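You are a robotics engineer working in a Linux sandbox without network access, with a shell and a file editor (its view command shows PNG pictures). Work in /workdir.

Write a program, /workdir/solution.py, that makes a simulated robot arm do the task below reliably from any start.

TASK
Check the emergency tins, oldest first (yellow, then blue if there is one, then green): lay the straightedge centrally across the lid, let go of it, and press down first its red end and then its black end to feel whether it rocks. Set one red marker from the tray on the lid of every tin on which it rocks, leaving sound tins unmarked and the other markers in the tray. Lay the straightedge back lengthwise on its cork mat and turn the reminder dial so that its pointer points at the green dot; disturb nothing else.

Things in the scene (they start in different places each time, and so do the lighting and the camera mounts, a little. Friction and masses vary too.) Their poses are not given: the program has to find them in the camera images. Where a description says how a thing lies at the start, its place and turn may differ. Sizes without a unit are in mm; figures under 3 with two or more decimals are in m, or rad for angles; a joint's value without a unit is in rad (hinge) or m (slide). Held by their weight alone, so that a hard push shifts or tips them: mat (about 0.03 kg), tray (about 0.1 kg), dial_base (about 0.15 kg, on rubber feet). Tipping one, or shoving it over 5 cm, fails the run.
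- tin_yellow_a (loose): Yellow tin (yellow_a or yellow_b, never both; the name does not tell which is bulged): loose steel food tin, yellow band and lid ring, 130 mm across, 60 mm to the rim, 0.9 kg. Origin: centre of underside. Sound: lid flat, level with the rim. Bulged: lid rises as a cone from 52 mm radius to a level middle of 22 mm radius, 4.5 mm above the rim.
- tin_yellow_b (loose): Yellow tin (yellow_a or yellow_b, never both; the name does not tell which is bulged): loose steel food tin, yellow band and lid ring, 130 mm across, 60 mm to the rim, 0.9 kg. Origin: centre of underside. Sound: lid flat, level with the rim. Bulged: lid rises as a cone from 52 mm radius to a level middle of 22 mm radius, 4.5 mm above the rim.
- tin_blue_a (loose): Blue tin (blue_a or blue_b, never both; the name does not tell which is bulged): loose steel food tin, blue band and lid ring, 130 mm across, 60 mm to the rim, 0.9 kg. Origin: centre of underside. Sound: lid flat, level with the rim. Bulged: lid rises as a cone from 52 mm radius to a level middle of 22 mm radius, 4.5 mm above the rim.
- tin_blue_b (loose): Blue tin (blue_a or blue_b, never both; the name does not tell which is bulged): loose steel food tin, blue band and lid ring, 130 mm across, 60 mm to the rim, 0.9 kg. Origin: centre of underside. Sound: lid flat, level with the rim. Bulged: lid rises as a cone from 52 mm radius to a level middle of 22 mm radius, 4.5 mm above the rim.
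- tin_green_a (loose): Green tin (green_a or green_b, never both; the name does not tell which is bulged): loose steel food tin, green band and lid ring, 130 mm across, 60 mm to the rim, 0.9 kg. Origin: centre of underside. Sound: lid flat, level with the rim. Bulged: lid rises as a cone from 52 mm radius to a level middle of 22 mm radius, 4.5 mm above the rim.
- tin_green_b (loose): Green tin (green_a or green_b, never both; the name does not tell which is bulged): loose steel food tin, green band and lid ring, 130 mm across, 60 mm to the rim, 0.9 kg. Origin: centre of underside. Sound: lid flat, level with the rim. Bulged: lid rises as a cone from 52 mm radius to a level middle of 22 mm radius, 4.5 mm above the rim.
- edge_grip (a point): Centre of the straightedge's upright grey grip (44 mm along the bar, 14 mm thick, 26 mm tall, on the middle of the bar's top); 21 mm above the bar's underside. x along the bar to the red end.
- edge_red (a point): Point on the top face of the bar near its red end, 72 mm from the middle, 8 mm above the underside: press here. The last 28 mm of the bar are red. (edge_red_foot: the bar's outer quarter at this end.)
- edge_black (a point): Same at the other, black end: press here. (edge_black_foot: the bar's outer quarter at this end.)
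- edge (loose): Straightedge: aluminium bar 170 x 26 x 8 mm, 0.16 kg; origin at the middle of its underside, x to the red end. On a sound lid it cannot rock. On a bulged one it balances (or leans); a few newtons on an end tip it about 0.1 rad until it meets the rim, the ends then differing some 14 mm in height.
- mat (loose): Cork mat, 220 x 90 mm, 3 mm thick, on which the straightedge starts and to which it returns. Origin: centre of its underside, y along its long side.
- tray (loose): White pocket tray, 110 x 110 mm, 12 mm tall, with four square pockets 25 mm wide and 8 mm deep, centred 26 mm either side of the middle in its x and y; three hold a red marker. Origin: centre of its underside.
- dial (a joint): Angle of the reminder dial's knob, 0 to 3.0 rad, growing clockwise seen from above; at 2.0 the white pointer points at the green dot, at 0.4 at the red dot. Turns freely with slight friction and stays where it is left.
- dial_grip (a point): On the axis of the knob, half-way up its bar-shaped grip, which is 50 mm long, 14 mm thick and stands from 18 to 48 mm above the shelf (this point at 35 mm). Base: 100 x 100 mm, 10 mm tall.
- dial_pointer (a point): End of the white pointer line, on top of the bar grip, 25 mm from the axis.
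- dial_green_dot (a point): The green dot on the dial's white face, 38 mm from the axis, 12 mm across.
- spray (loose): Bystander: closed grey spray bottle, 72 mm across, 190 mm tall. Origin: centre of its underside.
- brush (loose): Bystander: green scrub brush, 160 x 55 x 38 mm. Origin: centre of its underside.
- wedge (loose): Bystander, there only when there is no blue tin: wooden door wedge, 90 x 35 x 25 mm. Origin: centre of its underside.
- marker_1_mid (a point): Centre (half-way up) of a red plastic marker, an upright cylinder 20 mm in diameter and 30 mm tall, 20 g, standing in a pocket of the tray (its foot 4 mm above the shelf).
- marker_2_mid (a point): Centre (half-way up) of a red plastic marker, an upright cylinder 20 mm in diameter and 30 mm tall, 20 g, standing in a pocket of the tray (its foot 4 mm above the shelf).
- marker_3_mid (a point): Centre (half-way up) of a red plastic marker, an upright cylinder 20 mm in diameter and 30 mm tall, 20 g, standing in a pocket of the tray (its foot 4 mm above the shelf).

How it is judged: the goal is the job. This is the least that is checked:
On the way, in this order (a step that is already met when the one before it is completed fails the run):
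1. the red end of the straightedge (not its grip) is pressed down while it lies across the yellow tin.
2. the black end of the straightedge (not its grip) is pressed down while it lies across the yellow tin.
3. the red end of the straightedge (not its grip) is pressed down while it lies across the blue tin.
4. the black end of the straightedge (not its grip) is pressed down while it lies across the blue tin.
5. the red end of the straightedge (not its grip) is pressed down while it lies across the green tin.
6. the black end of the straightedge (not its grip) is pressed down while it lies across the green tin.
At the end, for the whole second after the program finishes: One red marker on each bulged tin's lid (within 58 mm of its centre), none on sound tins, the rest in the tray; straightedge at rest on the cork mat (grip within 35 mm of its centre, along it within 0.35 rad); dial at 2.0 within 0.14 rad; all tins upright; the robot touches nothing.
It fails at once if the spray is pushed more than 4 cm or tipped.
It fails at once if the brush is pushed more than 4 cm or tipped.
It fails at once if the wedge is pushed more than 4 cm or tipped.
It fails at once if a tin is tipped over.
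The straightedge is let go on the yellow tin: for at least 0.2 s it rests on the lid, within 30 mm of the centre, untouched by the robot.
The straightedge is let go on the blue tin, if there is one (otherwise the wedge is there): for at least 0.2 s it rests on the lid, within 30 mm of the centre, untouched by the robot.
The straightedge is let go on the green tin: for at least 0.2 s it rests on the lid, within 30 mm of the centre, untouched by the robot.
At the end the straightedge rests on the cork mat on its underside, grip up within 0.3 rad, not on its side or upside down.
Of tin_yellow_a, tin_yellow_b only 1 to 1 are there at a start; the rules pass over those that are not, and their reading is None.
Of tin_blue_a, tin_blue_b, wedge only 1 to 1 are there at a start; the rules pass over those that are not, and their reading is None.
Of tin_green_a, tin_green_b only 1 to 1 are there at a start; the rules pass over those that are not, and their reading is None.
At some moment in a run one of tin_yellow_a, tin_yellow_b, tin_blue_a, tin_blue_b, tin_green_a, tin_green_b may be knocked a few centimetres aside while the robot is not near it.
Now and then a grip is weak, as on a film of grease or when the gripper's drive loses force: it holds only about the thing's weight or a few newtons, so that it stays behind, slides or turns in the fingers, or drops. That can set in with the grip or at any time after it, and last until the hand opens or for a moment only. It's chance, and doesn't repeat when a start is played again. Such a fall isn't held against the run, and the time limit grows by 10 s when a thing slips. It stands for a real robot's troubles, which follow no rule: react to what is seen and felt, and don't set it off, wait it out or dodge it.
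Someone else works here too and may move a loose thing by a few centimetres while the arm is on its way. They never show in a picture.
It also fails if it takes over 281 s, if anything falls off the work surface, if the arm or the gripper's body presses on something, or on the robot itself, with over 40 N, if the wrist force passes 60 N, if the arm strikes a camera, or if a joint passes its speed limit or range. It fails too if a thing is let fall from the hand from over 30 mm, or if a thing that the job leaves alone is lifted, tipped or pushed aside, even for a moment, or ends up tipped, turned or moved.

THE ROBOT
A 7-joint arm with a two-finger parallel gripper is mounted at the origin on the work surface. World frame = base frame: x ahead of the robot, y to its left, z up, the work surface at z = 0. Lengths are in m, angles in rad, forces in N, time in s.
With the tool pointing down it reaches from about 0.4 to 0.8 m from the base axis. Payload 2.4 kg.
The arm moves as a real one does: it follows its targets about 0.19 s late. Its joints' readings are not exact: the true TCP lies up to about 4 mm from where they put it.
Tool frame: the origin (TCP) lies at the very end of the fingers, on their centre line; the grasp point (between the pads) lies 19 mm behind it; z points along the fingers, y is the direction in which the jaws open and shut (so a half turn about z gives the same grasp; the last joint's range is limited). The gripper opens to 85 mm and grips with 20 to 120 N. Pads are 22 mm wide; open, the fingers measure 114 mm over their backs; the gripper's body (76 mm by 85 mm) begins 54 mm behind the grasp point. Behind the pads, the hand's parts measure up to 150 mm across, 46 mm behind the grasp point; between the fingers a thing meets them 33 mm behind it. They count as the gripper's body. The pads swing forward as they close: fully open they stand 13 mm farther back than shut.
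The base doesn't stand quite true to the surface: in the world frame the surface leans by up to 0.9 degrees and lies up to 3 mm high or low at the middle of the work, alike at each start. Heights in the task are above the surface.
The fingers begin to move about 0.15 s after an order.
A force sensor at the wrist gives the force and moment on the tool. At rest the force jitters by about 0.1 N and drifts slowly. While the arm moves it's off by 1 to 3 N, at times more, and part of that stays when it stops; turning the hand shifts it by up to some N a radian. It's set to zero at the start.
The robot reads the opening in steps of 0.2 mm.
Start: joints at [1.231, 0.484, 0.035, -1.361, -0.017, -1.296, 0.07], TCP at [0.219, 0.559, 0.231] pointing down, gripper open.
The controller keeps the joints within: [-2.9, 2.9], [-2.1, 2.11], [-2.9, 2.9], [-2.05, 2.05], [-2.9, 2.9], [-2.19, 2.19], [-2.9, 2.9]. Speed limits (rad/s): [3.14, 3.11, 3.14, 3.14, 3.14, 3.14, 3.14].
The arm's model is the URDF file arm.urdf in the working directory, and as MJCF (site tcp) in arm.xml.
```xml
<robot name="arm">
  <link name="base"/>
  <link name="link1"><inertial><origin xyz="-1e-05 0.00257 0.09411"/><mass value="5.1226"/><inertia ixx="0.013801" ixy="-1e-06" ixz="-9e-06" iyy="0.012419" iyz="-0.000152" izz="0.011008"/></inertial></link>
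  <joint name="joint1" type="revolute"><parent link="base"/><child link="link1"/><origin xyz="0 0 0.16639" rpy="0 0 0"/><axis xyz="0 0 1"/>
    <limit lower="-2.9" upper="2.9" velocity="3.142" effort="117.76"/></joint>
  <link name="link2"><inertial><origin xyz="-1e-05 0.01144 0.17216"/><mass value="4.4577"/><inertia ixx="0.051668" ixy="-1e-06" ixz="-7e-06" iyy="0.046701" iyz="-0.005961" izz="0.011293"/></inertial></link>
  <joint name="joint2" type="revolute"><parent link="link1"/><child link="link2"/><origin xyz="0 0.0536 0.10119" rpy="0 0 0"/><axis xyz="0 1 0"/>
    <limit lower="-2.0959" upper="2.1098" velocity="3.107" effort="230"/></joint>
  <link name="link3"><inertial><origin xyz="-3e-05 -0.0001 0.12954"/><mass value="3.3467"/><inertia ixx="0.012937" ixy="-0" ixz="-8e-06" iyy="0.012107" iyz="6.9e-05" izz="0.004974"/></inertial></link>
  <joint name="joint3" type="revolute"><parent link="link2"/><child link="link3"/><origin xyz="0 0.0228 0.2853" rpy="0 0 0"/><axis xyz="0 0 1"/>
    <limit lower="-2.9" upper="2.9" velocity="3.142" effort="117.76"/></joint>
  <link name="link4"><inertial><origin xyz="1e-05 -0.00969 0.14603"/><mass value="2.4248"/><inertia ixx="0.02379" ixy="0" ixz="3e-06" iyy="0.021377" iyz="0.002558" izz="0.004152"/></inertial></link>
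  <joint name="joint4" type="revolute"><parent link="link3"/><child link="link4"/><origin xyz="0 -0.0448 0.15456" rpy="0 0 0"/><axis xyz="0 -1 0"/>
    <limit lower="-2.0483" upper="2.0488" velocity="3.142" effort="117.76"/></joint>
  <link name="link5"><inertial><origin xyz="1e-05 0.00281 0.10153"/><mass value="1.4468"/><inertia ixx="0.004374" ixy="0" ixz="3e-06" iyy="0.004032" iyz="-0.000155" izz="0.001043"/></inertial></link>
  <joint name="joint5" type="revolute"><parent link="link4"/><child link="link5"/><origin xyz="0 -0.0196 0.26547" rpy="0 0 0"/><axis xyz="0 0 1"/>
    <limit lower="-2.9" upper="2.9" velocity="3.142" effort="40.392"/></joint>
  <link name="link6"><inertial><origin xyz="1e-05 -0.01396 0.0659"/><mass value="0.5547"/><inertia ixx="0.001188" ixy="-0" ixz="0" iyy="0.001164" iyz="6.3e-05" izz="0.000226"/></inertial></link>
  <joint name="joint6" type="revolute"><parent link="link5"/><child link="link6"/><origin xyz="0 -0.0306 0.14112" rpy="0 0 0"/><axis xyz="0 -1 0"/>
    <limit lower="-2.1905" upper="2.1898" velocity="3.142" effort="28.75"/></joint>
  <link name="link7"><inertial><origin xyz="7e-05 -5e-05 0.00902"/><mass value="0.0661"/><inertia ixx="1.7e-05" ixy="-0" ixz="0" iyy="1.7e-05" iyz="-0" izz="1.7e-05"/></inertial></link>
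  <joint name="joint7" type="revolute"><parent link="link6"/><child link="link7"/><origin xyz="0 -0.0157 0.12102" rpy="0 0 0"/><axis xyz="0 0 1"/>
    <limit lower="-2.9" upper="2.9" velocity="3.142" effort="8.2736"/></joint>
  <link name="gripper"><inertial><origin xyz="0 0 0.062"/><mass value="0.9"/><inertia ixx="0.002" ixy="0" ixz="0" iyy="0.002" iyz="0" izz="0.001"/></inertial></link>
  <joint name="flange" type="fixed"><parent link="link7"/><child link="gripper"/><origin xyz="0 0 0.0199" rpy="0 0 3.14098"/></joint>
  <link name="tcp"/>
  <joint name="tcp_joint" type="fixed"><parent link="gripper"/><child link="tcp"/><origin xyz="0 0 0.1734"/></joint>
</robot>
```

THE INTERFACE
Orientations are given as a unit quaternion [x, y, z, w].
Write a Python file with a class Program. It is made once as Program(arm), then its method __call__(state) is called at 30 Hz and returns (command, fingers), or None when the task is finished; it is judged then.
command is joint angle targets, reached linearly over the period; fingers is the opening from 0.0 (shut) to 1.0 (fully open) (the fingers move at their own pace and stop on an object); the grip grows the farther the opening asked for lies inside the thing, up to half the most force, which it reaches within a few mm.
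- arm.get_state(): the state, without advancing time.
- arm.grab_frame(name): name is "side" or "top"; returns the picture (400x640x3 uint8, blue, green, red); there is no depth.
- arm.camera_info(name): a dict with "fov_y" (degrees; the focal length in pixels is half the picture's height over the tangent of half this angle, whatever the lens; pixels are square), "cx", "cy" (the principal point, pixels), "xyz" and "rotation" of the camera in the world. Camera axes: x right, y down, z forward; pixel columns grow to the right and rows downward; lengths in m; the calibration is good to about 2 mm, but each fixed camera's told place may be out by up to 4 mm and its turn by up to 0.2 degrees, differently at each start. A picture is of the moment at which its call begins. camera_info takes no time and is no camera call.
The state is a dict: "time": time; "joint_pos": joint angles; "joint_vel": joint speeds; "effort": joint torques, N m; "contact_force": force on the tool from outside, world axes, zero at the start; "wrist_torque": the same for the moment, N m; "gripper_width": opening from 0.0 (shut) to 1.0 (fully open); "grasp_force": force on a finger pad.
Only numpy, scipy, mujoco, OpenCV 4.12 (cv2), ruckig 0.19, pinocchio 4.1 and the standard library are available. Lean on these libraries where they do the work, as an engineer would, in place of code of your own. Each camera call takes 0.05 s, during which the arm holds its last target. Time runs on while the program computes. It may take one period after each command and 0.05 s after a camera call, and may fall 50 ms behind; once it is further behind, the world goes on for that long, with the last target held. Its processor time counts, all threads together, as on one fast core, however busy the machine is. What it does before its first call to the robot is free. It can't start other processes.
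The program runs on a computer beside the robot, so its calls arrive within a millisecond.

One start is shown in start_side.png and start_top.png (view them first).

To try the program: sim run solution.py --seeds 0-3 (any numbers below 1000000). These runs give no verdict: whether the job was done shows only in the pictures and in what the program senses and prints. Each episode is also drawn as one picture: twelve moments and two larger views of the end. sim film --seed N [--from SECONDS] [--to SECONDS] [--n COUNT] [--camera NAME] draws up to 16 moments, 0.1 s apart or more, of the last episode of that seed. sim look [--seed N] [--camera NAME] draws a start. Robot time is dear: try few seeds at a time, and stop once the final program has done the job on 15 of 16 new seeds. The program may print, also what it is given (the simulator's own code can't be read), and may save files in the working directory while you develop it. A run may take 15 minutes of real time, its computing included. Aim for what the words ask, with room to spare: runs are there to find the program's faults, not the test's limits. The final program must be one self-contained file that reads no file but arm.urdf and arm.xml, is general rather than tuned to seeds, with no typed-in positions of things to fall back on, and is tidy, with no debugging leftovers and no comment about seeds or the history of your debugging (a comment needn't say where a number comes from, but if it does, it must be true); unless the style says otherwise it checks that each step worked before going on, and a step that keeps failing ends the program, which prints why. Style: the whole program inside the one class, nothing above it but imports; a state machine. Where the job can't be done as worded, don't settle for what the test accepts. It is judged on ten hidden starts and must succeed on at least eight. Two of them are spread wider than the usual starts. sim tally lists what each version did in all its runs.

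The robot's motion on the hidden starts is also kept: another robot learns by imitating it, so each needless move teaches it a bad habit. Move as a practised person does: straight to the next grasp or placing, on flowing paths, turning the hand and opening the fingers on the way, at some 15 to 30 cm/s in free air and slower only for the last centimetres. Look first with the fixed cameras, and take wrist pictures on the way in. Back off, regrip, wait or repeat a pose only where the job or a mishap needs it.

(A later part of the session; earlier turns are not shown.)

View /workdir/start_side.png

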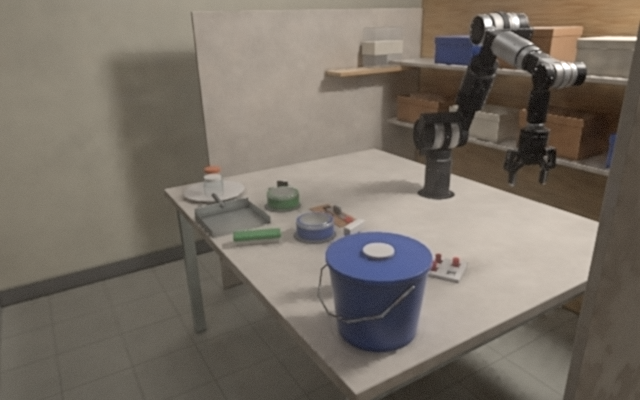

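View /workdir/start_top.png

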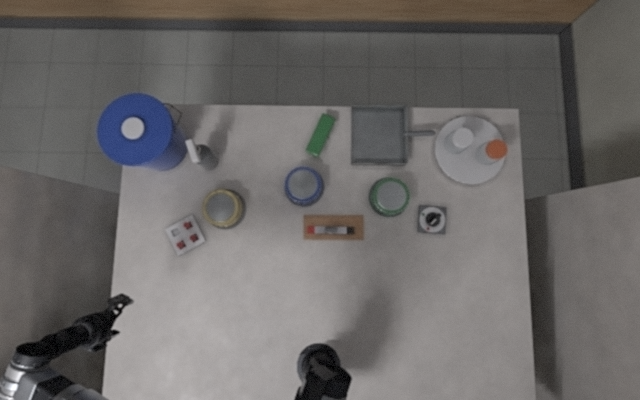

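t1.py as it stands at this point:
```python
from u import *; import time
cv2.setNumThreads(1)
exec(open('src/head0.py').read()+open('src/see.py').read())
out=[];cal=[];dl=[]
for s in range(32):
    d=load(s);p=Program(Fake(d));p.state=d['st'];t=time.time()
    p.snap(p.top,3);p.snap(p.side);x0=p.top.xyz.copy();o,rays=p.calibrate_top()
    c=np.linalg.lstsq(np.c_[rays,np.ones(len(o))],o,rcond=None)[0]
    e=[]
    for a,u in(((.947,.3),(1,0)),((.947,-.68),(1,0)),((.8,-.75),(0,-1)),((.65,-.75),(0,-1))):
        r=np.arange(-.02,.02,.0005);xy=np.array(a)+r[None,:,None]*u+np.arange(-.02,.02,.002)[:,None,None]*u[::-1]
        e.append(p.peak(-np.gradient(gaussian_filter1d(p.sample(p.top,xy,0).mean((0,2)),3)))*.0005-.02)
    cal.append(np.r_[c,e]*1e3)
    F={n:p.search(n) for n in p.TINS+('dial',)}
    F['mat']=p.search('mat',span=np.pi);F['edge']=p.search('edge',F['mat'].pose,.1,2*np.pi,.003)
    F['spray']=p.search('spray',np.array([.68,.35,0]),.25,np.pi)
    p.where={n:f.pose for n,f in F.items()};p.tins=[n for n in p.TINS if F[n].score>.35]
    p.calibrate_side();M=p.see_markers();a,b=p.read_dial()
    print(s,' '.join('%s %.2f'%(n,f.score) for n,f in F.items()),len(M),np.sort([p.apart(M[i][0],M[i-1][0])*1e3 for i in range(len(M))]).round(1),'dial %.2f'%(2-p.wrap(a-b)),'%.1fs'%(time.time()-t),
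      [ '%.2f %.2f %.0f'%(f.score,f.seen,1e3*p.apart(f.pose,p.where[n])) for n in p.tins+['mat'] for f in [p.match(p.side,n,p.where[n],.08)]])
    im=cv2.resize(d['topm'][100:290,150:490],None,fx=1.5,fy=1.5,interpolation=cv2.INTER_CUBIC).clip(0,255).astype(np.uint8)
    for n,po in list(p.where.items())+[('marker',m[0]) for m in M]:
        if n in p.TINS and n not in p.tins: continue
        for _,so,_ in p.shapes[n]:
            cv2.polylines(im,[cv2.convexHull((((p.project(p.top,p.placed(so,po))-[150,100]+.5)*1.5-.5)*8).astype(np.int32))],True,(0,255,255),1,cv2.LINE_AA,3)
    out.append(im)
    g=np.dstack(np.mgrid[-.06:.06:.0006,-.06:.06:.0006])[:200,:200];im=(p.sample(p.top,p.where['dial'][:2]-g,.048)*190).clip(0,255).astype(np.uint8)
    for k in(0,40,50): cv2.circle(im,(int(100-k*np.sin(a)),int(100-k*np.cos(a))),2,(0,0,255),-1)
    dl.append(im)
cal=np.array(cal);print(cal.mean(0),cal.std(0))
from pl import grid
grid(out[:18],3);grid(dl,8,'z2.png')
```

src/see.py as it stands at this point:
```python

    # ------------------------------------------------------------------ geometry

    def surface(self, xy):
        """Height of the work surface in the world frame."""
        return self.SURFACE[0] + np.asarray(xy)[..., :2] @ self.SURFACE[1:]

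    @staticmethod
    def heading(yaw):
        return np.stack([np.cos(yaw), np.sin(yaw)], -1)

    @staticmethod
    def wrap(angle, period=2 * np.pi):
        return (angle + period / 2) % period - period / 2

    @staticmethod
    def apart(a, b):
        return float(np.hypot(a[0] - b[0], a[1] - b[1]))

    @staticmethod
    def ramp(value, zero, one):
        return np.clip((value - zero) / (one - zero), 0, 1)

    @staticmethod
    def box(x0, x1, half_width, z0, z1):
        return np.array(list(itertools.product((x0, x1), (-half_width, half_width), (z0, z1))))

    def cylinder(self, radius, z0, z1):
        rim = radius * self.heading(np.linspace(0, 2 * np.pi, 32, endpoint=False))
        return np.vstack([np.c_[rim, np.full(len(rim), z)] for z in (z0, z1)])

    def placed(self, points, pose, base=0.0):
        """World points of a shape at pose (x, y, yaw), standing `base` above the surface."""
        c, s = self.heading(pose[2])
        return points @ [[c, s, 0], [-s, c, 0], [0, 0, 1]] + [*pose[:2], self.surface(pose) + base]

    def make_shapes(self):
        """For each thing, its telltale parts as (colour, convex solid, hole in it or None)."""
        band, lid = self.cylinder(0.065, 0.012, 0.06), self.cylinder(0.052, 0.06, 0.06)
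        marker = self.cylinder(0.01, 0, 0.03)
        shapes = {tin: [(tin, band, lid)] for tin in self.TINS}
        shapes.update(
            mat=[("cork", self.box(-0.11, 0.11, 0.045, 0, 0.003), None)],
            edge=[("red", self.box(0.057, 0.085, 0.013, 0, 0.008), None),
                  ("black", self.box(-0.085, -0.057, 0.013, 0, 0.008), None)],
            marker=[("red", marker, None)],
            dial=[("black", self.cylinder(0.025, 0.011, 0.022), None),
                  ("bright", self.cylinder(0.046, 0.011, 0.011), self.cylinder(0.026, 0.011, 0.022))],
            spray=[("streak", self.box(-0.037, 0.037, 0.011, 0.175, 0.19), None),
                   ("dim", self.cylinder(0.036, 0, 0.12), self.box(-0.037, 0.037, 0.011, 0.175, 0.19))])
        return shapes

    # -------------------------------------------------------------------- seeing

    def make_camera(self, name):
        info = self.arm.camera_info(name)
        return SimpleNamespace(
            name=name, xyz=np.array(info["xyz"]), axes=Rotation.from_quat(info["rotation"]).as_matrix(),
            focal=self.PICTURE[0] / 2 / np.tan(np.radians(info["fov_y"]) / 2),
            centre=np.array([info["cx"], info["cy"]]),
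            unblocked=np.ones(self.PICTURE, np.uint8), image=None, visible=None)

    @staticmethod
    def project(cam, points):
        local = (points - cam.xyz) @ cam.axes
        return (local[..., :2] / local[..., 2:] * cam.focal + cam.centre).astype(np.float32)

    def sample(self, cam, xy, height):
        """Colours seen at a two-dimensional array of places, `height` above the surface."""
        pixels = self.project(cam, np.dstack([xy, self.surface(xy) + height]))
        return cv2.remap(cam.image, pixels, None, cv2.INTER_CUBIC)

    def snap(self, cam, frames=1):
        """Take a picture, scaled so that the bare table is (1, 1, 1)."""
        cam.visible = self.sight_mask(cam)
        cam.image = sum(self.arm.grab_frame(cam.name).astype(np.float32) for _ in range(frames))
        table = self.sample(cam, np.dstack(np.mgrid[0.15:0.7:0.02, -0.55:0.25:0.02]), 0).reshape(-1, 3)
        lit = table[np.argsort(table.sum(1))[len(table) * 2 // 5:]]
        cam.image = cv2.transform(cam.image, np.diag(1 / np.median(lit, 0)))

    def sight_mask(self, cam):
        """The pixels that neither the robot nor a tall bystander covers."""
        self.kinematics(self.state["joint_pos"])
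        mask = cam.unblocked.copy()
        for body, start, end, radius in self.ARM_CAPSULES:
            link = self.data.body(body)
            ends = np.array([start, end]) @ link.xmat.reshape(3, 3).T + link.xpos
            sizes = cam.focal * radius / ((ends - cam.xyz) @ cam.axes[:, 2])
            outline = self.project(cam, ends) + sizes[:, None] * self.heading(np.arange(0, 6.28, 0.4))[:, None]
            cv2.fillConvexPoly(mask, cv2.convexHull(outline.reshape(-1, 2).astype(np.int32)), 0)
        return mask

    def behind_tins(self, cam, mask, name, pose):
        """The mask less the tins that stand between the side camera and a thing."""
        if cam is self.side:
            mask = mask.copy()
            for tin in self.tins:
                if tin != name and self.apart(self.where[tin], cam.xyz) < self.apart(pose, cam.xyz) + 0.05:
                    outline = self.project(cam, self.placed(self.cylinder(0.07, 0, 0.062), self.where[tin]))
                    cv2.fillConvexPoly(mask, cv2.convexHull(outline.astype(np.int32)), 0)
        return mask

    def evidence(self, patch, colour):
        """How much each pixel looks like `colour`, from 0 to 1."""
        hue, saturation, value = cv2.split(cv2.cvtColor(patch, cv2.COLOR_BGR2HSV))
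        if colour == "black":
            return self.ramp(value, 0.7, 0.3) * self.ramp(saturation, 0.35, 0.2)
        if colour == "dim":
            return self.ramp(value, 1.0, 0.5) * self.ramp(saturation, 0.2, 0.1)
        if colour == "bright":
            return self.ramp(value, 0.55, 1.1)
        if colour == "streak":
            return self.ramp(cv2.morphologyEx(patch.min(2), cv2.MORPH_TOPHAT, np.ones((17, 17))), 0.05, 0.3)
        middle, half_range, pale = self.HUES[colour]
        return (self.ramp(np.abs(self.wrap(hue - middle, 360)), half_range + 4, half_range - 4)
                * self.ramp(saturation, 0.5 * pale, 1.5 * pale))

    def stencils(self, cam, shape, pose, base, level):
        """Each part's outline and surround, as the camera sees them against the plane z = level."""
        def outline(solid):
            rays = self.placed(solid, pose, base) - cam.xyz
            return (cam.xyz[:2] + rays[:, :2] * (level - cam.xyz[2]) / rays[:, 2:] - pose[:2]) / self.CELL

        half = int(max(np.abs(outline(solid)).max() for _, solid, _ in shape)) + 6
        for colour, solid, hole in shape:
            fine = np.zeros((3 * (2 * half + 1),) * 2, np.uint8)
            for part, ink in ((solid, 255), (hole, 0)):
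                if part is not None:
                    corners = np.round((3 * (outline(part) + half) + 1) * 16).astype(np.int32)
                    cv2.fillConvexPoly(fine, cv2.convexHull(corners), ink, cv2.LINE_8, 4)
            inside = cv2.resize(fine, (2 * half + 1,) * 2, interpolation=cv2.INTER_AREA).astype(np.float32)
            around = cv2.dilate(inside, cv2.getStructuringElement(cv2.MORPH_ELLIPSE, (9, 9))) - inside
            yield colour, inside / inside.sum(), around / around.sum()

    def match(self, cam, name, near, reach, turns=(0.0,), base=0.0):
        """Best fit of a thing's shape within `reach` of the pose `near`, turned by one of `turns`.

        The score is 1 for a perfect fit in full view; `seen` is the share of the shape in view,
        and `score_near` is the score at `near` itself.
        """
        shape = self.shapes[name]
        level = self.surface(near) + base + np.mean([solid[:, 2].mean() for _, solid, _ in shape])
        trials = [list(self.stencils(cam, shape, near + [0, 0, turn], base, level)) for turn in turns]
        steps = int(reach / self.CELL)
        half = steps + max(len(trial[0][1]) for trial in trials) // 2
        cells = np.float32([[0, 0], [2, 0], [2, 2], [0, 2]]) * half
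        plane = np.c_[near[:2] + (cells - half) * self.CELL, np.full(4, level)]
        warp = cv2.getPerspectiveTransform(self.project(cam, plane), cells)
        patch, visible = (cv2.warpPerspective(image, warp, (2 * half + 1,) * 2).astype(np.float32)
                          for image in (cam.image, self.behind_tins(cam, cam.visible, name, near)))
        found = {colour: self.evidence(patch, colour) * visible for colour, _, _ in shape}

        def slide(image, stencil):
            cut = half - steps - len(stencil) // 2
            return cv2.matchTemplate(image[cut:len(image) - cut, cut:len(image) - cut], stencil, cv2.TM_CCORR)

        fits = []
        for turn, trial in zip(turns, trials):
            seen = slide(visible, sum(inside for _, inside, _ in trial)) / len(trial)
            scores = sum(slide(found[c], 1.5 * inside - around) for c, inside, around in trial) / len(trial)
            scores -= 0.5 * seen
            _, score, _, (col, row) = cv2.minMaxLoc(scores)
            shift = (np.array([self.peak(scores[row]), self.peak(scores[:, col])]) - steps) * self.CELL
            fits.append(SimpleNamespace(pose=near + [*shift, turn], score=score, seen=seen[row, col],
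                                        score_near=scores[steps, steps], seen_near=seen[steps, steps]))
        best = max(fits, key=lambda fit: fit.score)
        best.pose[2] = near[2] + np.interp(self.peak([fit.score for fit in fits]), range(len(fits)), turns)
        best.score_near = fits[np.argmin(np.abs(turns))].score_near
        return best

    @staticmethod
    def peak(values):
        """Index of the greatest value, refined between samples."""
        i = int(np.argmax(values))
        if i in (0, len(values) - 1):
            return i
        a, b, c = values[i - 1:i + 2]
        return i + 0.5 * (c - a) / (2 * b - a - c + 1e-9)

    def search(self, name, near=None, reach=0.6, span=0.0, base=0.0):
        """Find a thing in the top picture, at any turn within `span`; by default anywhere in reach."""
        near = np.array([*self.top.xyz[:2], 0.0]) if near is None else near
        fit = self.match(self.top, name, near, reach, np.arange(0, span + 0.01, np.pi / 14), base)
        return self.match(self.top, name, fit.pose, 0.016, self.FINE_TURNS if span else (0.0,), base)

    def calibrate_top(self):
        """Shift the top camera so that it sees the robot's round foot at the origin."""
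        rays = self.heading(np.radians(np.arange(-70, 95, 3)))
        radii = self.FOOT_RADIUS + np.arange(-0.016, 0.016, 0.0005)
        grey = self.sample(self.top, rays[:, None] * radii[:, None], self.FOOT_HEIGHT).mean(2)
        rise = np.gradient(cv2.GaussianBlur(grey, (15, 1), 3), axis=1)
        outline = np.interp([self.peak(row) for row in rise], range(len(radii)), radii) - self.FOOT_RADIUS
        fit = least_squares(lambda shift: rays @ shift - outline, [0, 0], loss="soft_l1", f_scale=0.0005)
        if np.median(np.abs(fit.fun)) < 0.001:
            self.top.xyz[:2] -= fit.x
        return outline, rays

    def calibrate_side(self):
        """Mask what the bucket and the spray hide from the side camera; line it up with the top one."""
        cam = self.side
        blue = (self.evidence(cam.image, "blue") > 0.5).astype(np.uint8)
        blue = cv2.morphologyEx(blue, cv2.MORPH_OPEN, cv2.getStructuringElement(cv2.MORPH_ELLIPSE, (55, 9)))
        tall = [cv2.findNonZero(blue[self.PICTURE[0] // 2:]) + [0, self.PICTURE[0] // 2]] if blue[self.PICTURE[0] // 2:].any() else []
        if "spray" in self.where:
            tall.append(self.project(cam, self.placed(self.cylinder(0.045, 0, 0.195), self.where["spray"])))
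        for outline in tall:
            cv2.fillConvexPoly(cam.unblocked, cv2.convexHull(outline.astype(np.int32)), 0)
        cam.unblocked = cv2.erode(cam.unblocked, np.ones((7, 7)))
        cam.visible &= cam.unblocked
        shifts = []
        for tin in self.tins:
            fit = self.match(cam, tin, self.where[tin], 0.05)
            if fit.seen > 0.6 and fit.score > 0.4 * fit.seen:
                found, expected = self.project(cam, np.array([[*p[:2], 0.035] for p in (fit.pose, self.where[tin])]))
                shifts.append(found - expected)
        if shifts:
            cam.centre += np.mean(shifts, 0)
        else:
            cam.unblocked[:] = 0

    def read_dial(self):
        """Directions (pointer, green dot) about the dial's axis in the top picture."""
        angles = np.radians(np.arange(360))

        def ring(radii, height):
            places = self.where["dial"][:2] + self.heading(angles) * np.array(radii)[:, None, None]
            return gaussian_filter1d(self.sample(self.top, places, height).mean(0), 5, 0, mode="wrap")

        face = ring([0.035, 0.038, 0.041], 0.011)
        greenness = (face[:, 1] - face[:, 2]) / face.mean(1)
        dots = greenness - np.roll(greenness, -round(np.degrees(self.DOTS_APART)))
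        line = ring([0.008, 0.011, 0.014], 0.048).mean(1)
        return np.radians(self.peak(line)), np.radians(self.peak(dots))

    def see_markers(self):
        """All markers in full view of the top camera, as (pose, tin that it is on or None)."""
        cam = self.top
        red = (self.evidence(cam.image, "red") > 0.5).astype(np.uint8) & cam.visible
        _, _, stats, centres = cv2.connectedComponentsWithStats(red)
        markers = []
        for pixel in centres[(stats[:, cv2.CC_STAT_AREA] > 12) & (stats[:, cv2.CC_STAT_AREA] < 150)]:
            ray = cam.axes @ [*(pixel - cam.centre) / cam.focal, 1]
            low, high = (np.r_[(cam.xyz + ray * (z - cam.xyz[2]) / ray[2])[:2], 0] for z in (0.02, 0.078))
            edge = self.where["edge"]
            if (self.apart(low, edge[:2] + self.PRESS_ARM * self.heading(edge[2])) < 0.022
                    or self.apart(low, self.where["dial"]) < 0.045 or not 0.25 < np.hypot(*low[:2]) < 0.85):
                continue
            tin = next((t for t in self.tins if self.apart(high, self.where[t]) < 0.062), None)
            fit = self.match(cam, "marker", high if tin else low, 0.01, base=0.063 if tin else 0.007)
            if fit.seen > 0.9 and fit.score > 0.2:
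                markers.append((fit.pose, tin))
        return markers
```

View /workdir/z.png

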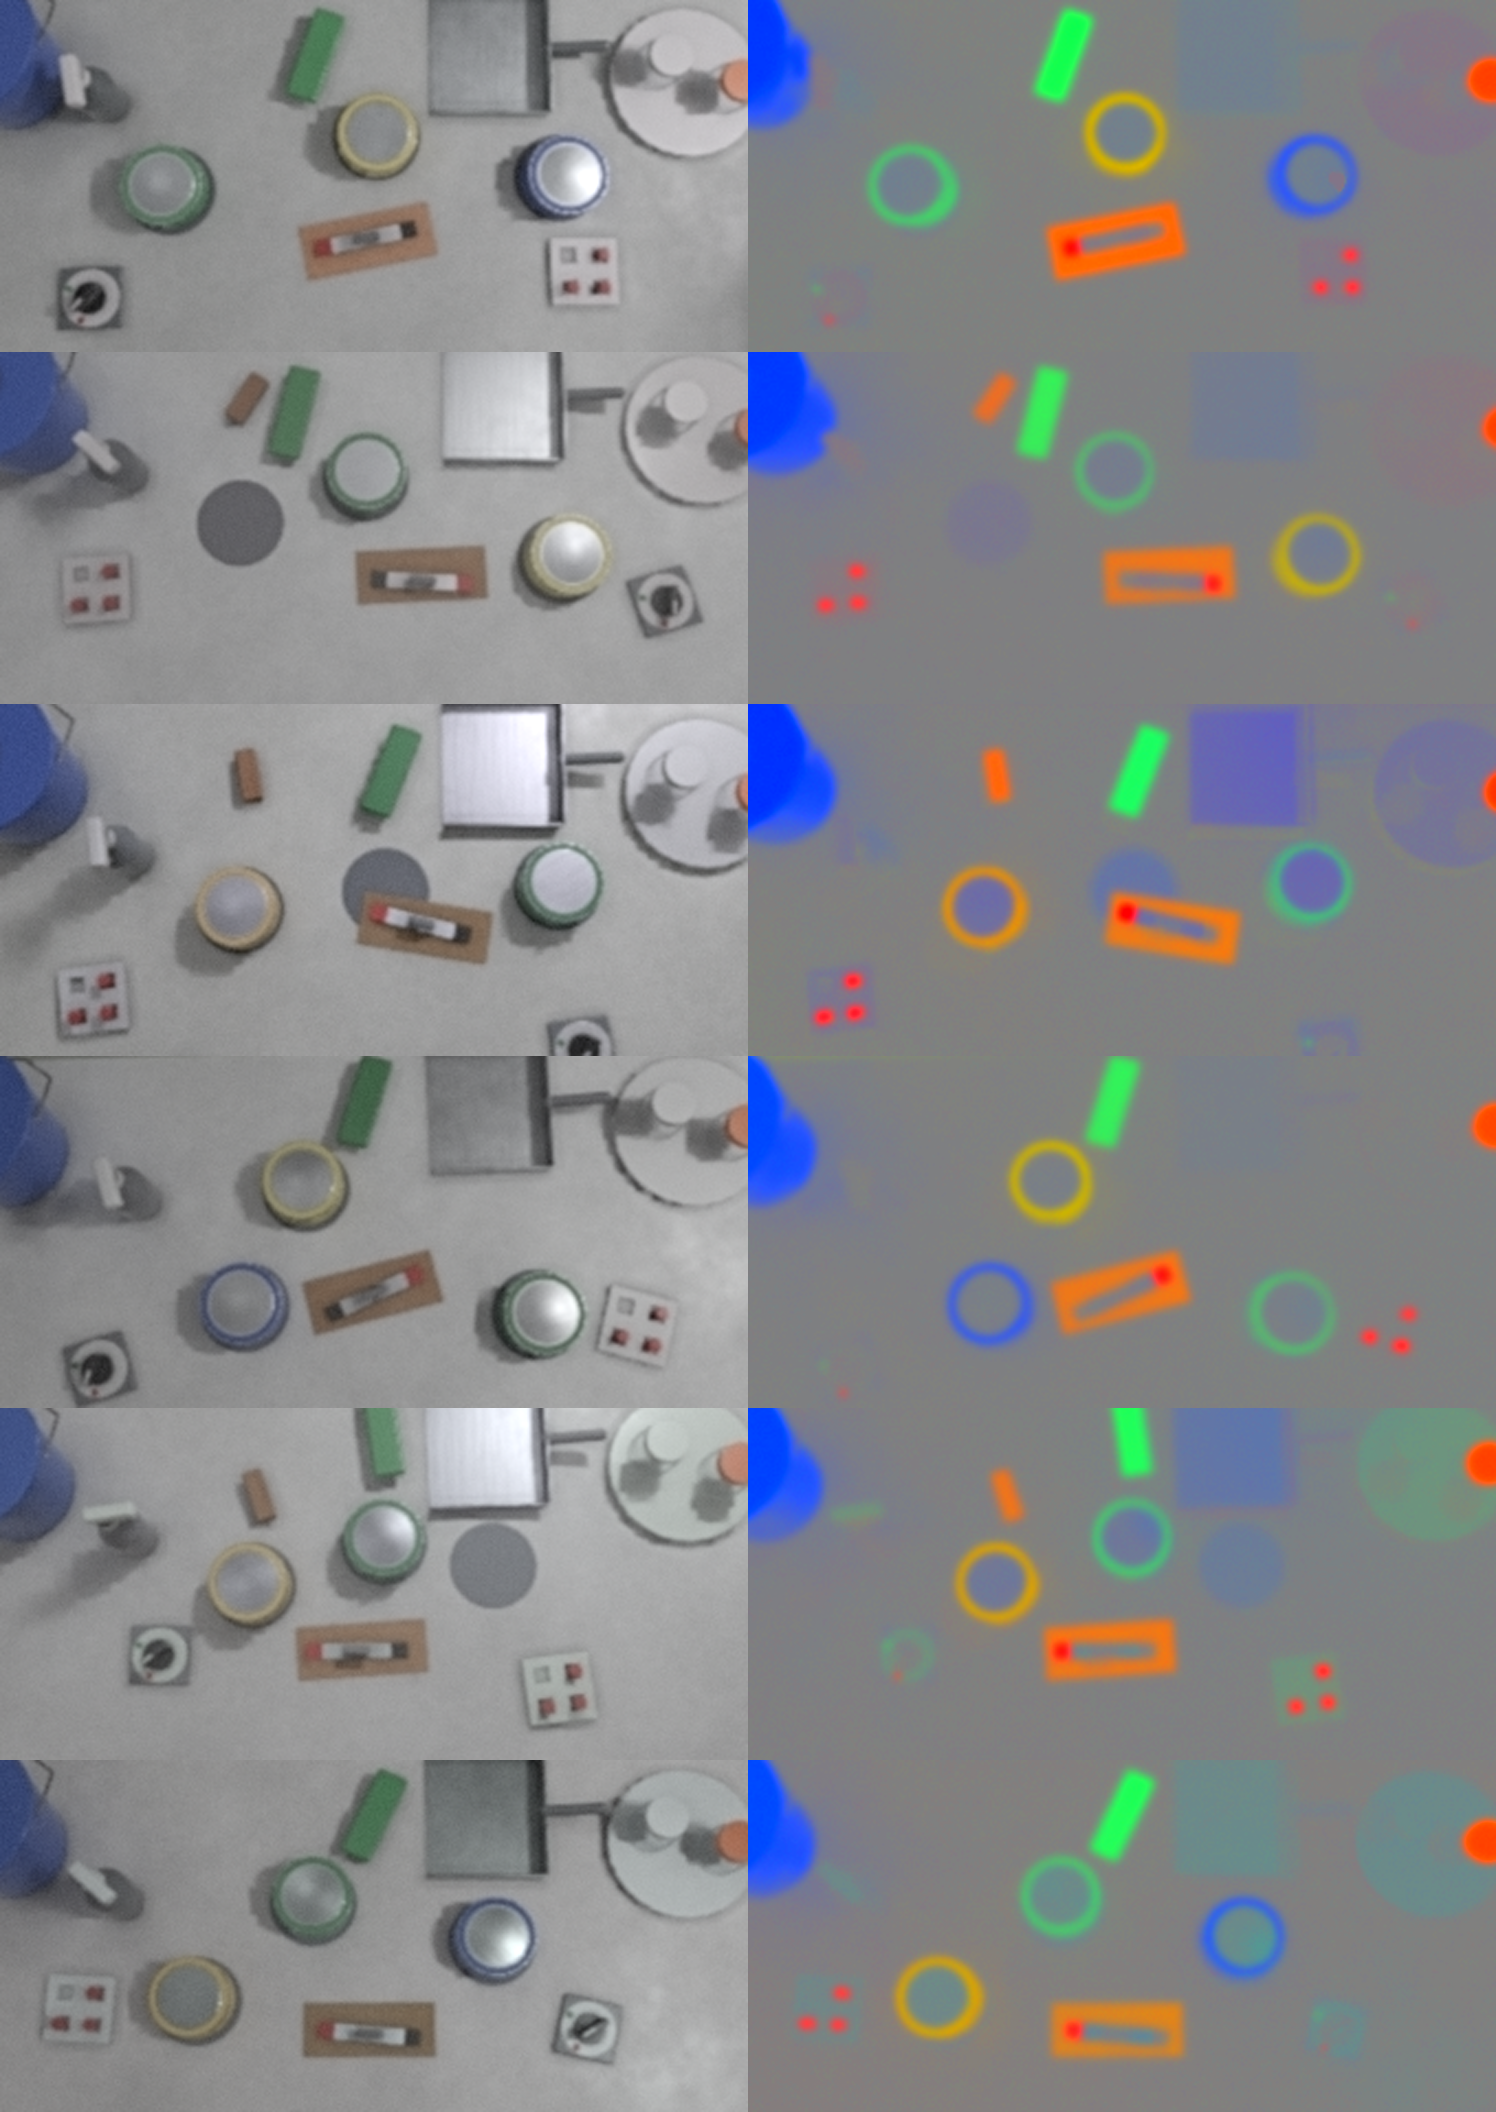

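```bash
cd /workdir; cat > ed.py <<'E'
import re
def setdef(path,name,text):
    s=open(path).read()
    m=re.search(r'(    @staticmethod\n)?    def %s\(.*?(?=\n    @staticmethod|\n    def |\n    # ---|\Z)'%name,s,re.S)
    assert m,name
    open(path,'w').write(s[:m.start()]+text.strip('\n')+'\n'+s[m.end():] if text else s[:m.start()-1]+s[m.end():])
def rep(path,a,b):
    s=open(path).read(); assert s.count(a)==1,(s.count(a),a); open(path,'w').write(s.replace(a,b))
E
python - <<'E'
from ed import *
P='src/see.py'
setdef(P,'make_shapes','''
    def make_shapes(self):
        """How each thing looks: for each telltale colour, convex solids and their ink, painted in order."""
        box, cylinder = self.box, self.cylinder
        red_end, black_end = box(0.057, 0.085, 0.013, 0, 0.008), box(-0.085, -0.057, 0.013, 0, 0.008)
        green_dot, red_dot = (cylinder(0.006, 0.011, 0.011) + [*0.038 * self.heading(a), 0] for a in (0.0, 1.6))
        shapes = {tin: {tin: [(cylinder(0.065, 0.012, 0.06), 1), (cylinder(0.052, 0.06, 0.06), 0)]}
                  for tin in self.TINS}
        shapes.update(
            mat={"cork": [(box(-0.11, 0.11, 0.045, 0, 0.003), 1)]},
            edge={"red": [(red_end, 1)],
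                  "light": [(box(-0.057, 0.057, 0.013, 0, 0.008), 0.5), (red_end, -0.7), (black_end, -1),
                            (box(-0.022, 0.022, 0.007, 0.008, 0.034), -0.3)]},
            marker={"red": [(cylinder(0.01, 0, 0.03), 1)]},
            dial={"light": [(box(-0.05, 0.05, 0.05, 0, 0.01) @ Rotation.from_euler("z", -2.0).as_matrix(), -0.5),
                            (cylinder(0.046, 0.011, 0.011), 0.2), (cylinder(0.025, 0.011, 0.02), -1)],
                  "green_red": [(green_dot, 1), (red_dot, -1)]},
            spray={"light": [(cylinder(0.036, 0, 0.12), -1), (box(-0.037, 0.037, 0.011, 0.175, 0.19), 0.8)]})
        return shapes
''')
setdef(P,'evidence','''
    @staticmethod
    def evidence(image, colour):
        """Strength of a colour in each pixel. Differences between channels are proof against glare."""
        b, g, r = cv2.split(image)
        if colour == "light":
            return g
        if colour == "green_red":
            return g - r
        if colour == "yellow":
            strength = np.minimum(r, g) - b - 0.7 * np.maximum(r - g, 0)
        elif colour == "green":
            strength = g - np.maximum(r, (r + b) / 2)
        elif colour == "blue":
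            strength = b - np.maximum(r, g)
        elif colour == "red":
            strength = r - g - np.maximum(1.3 * (g - b), 0.5 * (b - g))
        else:
            strength = np.minimum(r - g, 1.4 * (g - b))
        return np.maximum(strength, 0)
''')
setdef(P,'stencils','''
    def stencils(self, cam, shape, pose, base, level, cell):
        """A shape as the camera sees it against the plane z = level: (colour, picture, weights)."""
        def outline(solid):
            rays = self.placed(solid, pose, base) - cam.xyz
            return (cam.xyz[:2] + rays[:, :2] * (level - cam.xyz[2]) / rays[:, 2:] - pose[:2]) / cell

        rim = round(0.012 / cell)
        for colour, parts in shape.items():
            outlines = [(outline(solid), ink) for solid, ink in parts]
            half = int(max(np.abs(points).max() for points, _ in outlines)) + rim + 1
            fine = np.zeros((6 * half + 3, 6 * half + 3, 2), np.float32)
            for points, ink in outlines:
                corners = np.round((3 * (points + half) + 1) * 16).astype(np.int32)
                cv2.fillConvexPoly(fine, cv2.convexHull(corners), (ink, float(ink != 0)), cv2.LINE_8, 4)
            picture, weights = cv2.split(cv2.resize(fine, (2 * half + 1,) * 2, interpolation=cv2.INTER_AREA))
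            weights = cv2.dilate(weights, cv2.getStructuringElement(cv2.MORPH_ELLIPSE, (2 * rim + 1,) * 2))
            blur = 0.0025 if colour == "light" else 0.005
            yield colour, cv2.GaussianBlur(picture, (0, 0), blur / cell), weights / weights.sum()

    def correlate(self, cam, name, near, reach, turns, base, cell):
        """Correlation of a shape with the picture, and the share of it in view, for each [turn, y, x].

        Hidden pixels do not count, but the less there is in view, the lower the score.
        """
        shape = self.shapes[name]
        level = self.surface(near) + base + np.mean([s[:, 2].mean() for parts in shape.values() for s, _ in parts])
        trials = [list(self.stencils(cam, shape, near + [0, 0, turn], base, level, cell)) for turn in turns]
        steps = round(reach / cell)
        half = steps + max(len(picture) for trial in trials for _, picture, _ in trial) // 2
        corners = np.float32([[0, 0], [2, 0], [2, 2], [0, 2]]) * half
        plane = np.c_[near[:2] + (corners - half) * cell, np.full(4, level)]
        warp = cv2.getPerspectiveTransform(self.project(cam, plane), corners)
        patch, visible = (cv2.warpPerspective(image, warp, (2 * half + 1,) * 2).astype(np.float32)
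                          for image in (cam.image, self.unhidden(cam, name, near)))
        found = {colour: self.evidence(patch, colour) * visible for colour in shape}

        def slide(image, stencil):
            cut = half - steps - len(stencil) // 2
            return cv2.matchTemplate(image[cut:len(image) - cut, cut:len(image) - cut], stencil, cv2.TM_CCORR)

        def compare(colour, model, weights):
            seen = np.maximum(slide(visible, weights), 1e-3)
            image = found[colour]
            image_mean, model_mean = slide(image, weights) / seen, slide(visible, weights * model) / seen
            image_var = slide(image * image, weights) / seen - image_mean ** 2
            model_var = slide(visible, weights * model * model) / seen - model_mean ** 2
            shared = slide(image, weights * model) / seen - image_mean * model_mean
            faint = 0.05 if colour == "light" else 0.012
            return shared * np.sqrt(seen / (np.abs(image_var) + faint ** 2) / (np.abs(model_var) + 0.002)), seen

        return np.mean([[compare(*layer) for layer in trial] for trial in trials], 1).swapaxes(0, 1)
''')
setdef(P,'match','''
    def match(self, cam, name, near, base=0.0):
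        """The best fit of a thing close to the pose `near`, with its score and the share of it in view."""
        reach, cell = 0.012, 0.002 if cam is self.top and name != "mat" else 0.004
        turns = [0.0] if name in self.TINS + ("marker",) else np.linspace(-0.2, 0.2, 5)
        scores, seen = self.correlate(cam, name, near, reach, turns, base, cell)
        k, row, col = np.unravel_index(np.argmax(scores), scores.shape)
        shift = np.array([self.peak(scores[k, row]), self.peak(scores[k, :, col])]) * cell - reach
        turn = np.interp(self.peak(scores.max((1, 2))), range(len(turns)), turns)
        return SimpleNamespace(pose=near + [*shift, turn], score=scores[k, row, col], seen=seen[k, row, col])
''')
setdef(P,'search','''
    def search(self, cam, name, near, reach, turn=0.0, base=0.0, tries=1):
        """The best fit of a thing within `reach` and `turn` of the pose `near`."""
        cell = 0.005
        turns = np.linspace(-turn, turn, 2 * int(np.ceil(turn / 0.27)) + 1)
        scores, _ = self.correlate(cam, name, near, reach, turns, base, cell)
        fits = []
        for _ in range(tries):
            k, row, col = np.unravel_index(np.argmax(scores), scores.shape)
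            scores[:, max(row - 5, 0):row + 6, max(col - 5, 0):col + 6] = -1
            shift = (np.array([col, row]) - scores.shape[1] // 2) * cell
            fits.append(self.match(cam, name, near + [*shift, turns[k]], base))
        return max(fits, key=lambda fit: fit.score)
''')
rep(P,'def behind_tins(self, cam, mask, name, pose):\n        """The mask less the tins that stand between the side camera and a thing."""\n        if cam is self.side:\n            mask = mask.copy()\n','def unhidden(self, cam, name, pose):\n        """The visible pixels, less the tins that stand between the side camera and a thing."""\n        mask = cam.visible.copy()\n        if cam is self.side:\n')
rep(P,'self.FOOT_HEIGHT','0')
rep(P,'"blue") > 0.5','"blue") > 0.06')
rep(P,'self.match(cam, tin, self.where[tin], 0.05)','self.search(cam, tin, self.where[tin], 0.04)')
rep(P,'fit.seen > 0.6 and fit.score > 0.4 * fit.seen','fit.score > 0.6')
rep(P,'"red") > 0.5','"red") > 0.07')
rep(P,'low, 0.01, base','low, base')
rep(P,'fit.score > 0.2','fit.score > 0.7')
P='t1.py'
s=open(P).read();a=s.index("    F={n");b=s.index("    p.where=")
s=s[:a]+'''    c0=np.array([.5,0,0]);F={n:p.search(p.top,n,c0,.6,tries=3) for n in p.TINS}
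    F['dial']=p.search(p.top,'dial',c0,.6,np.pi,tries=3)
    F['mat']=p.search(p.top,'mat',c0,.6,np.pi/2);F['edge']=p.search(p.top,'edge',F['mat'].pose,.1,np.pi,.003)
    F['spray']=max((p.search(p.top,'spray',np.array([.65,y,0]),.25,np.pi/2,tries=2) for y in(-.35,0,.35)),key=lambda f:f.score)
'''+s[b:]
s=s.replace("p.match(p.side,n,p.where[n],.08)","p.search(p.side,n,p.where[n],.09)").replace('score>.35','score>.65')
open(P,'w').write(s)
E
python t1.py
```

View /workdir/z.png

```text
0 yellow 0.93 blue 0.90 green 0.91 dial 0.85 mat 0.58 edge 0.86 spray 0.76 3 [52.  52.1 74. ] dial 0.56 2.2s ['0.24 0.76 130', '0.59 0.56 15', '0.38 0.21 8', '0.35 0.21 45']
Traceback (most recent call last):
  File "/workdir/t1.py", line 25, in <module>
    for _,so,_ in p.shapes[n]:
        ^^^^^^
ValueError: too many values to unpack (expected 3)
```

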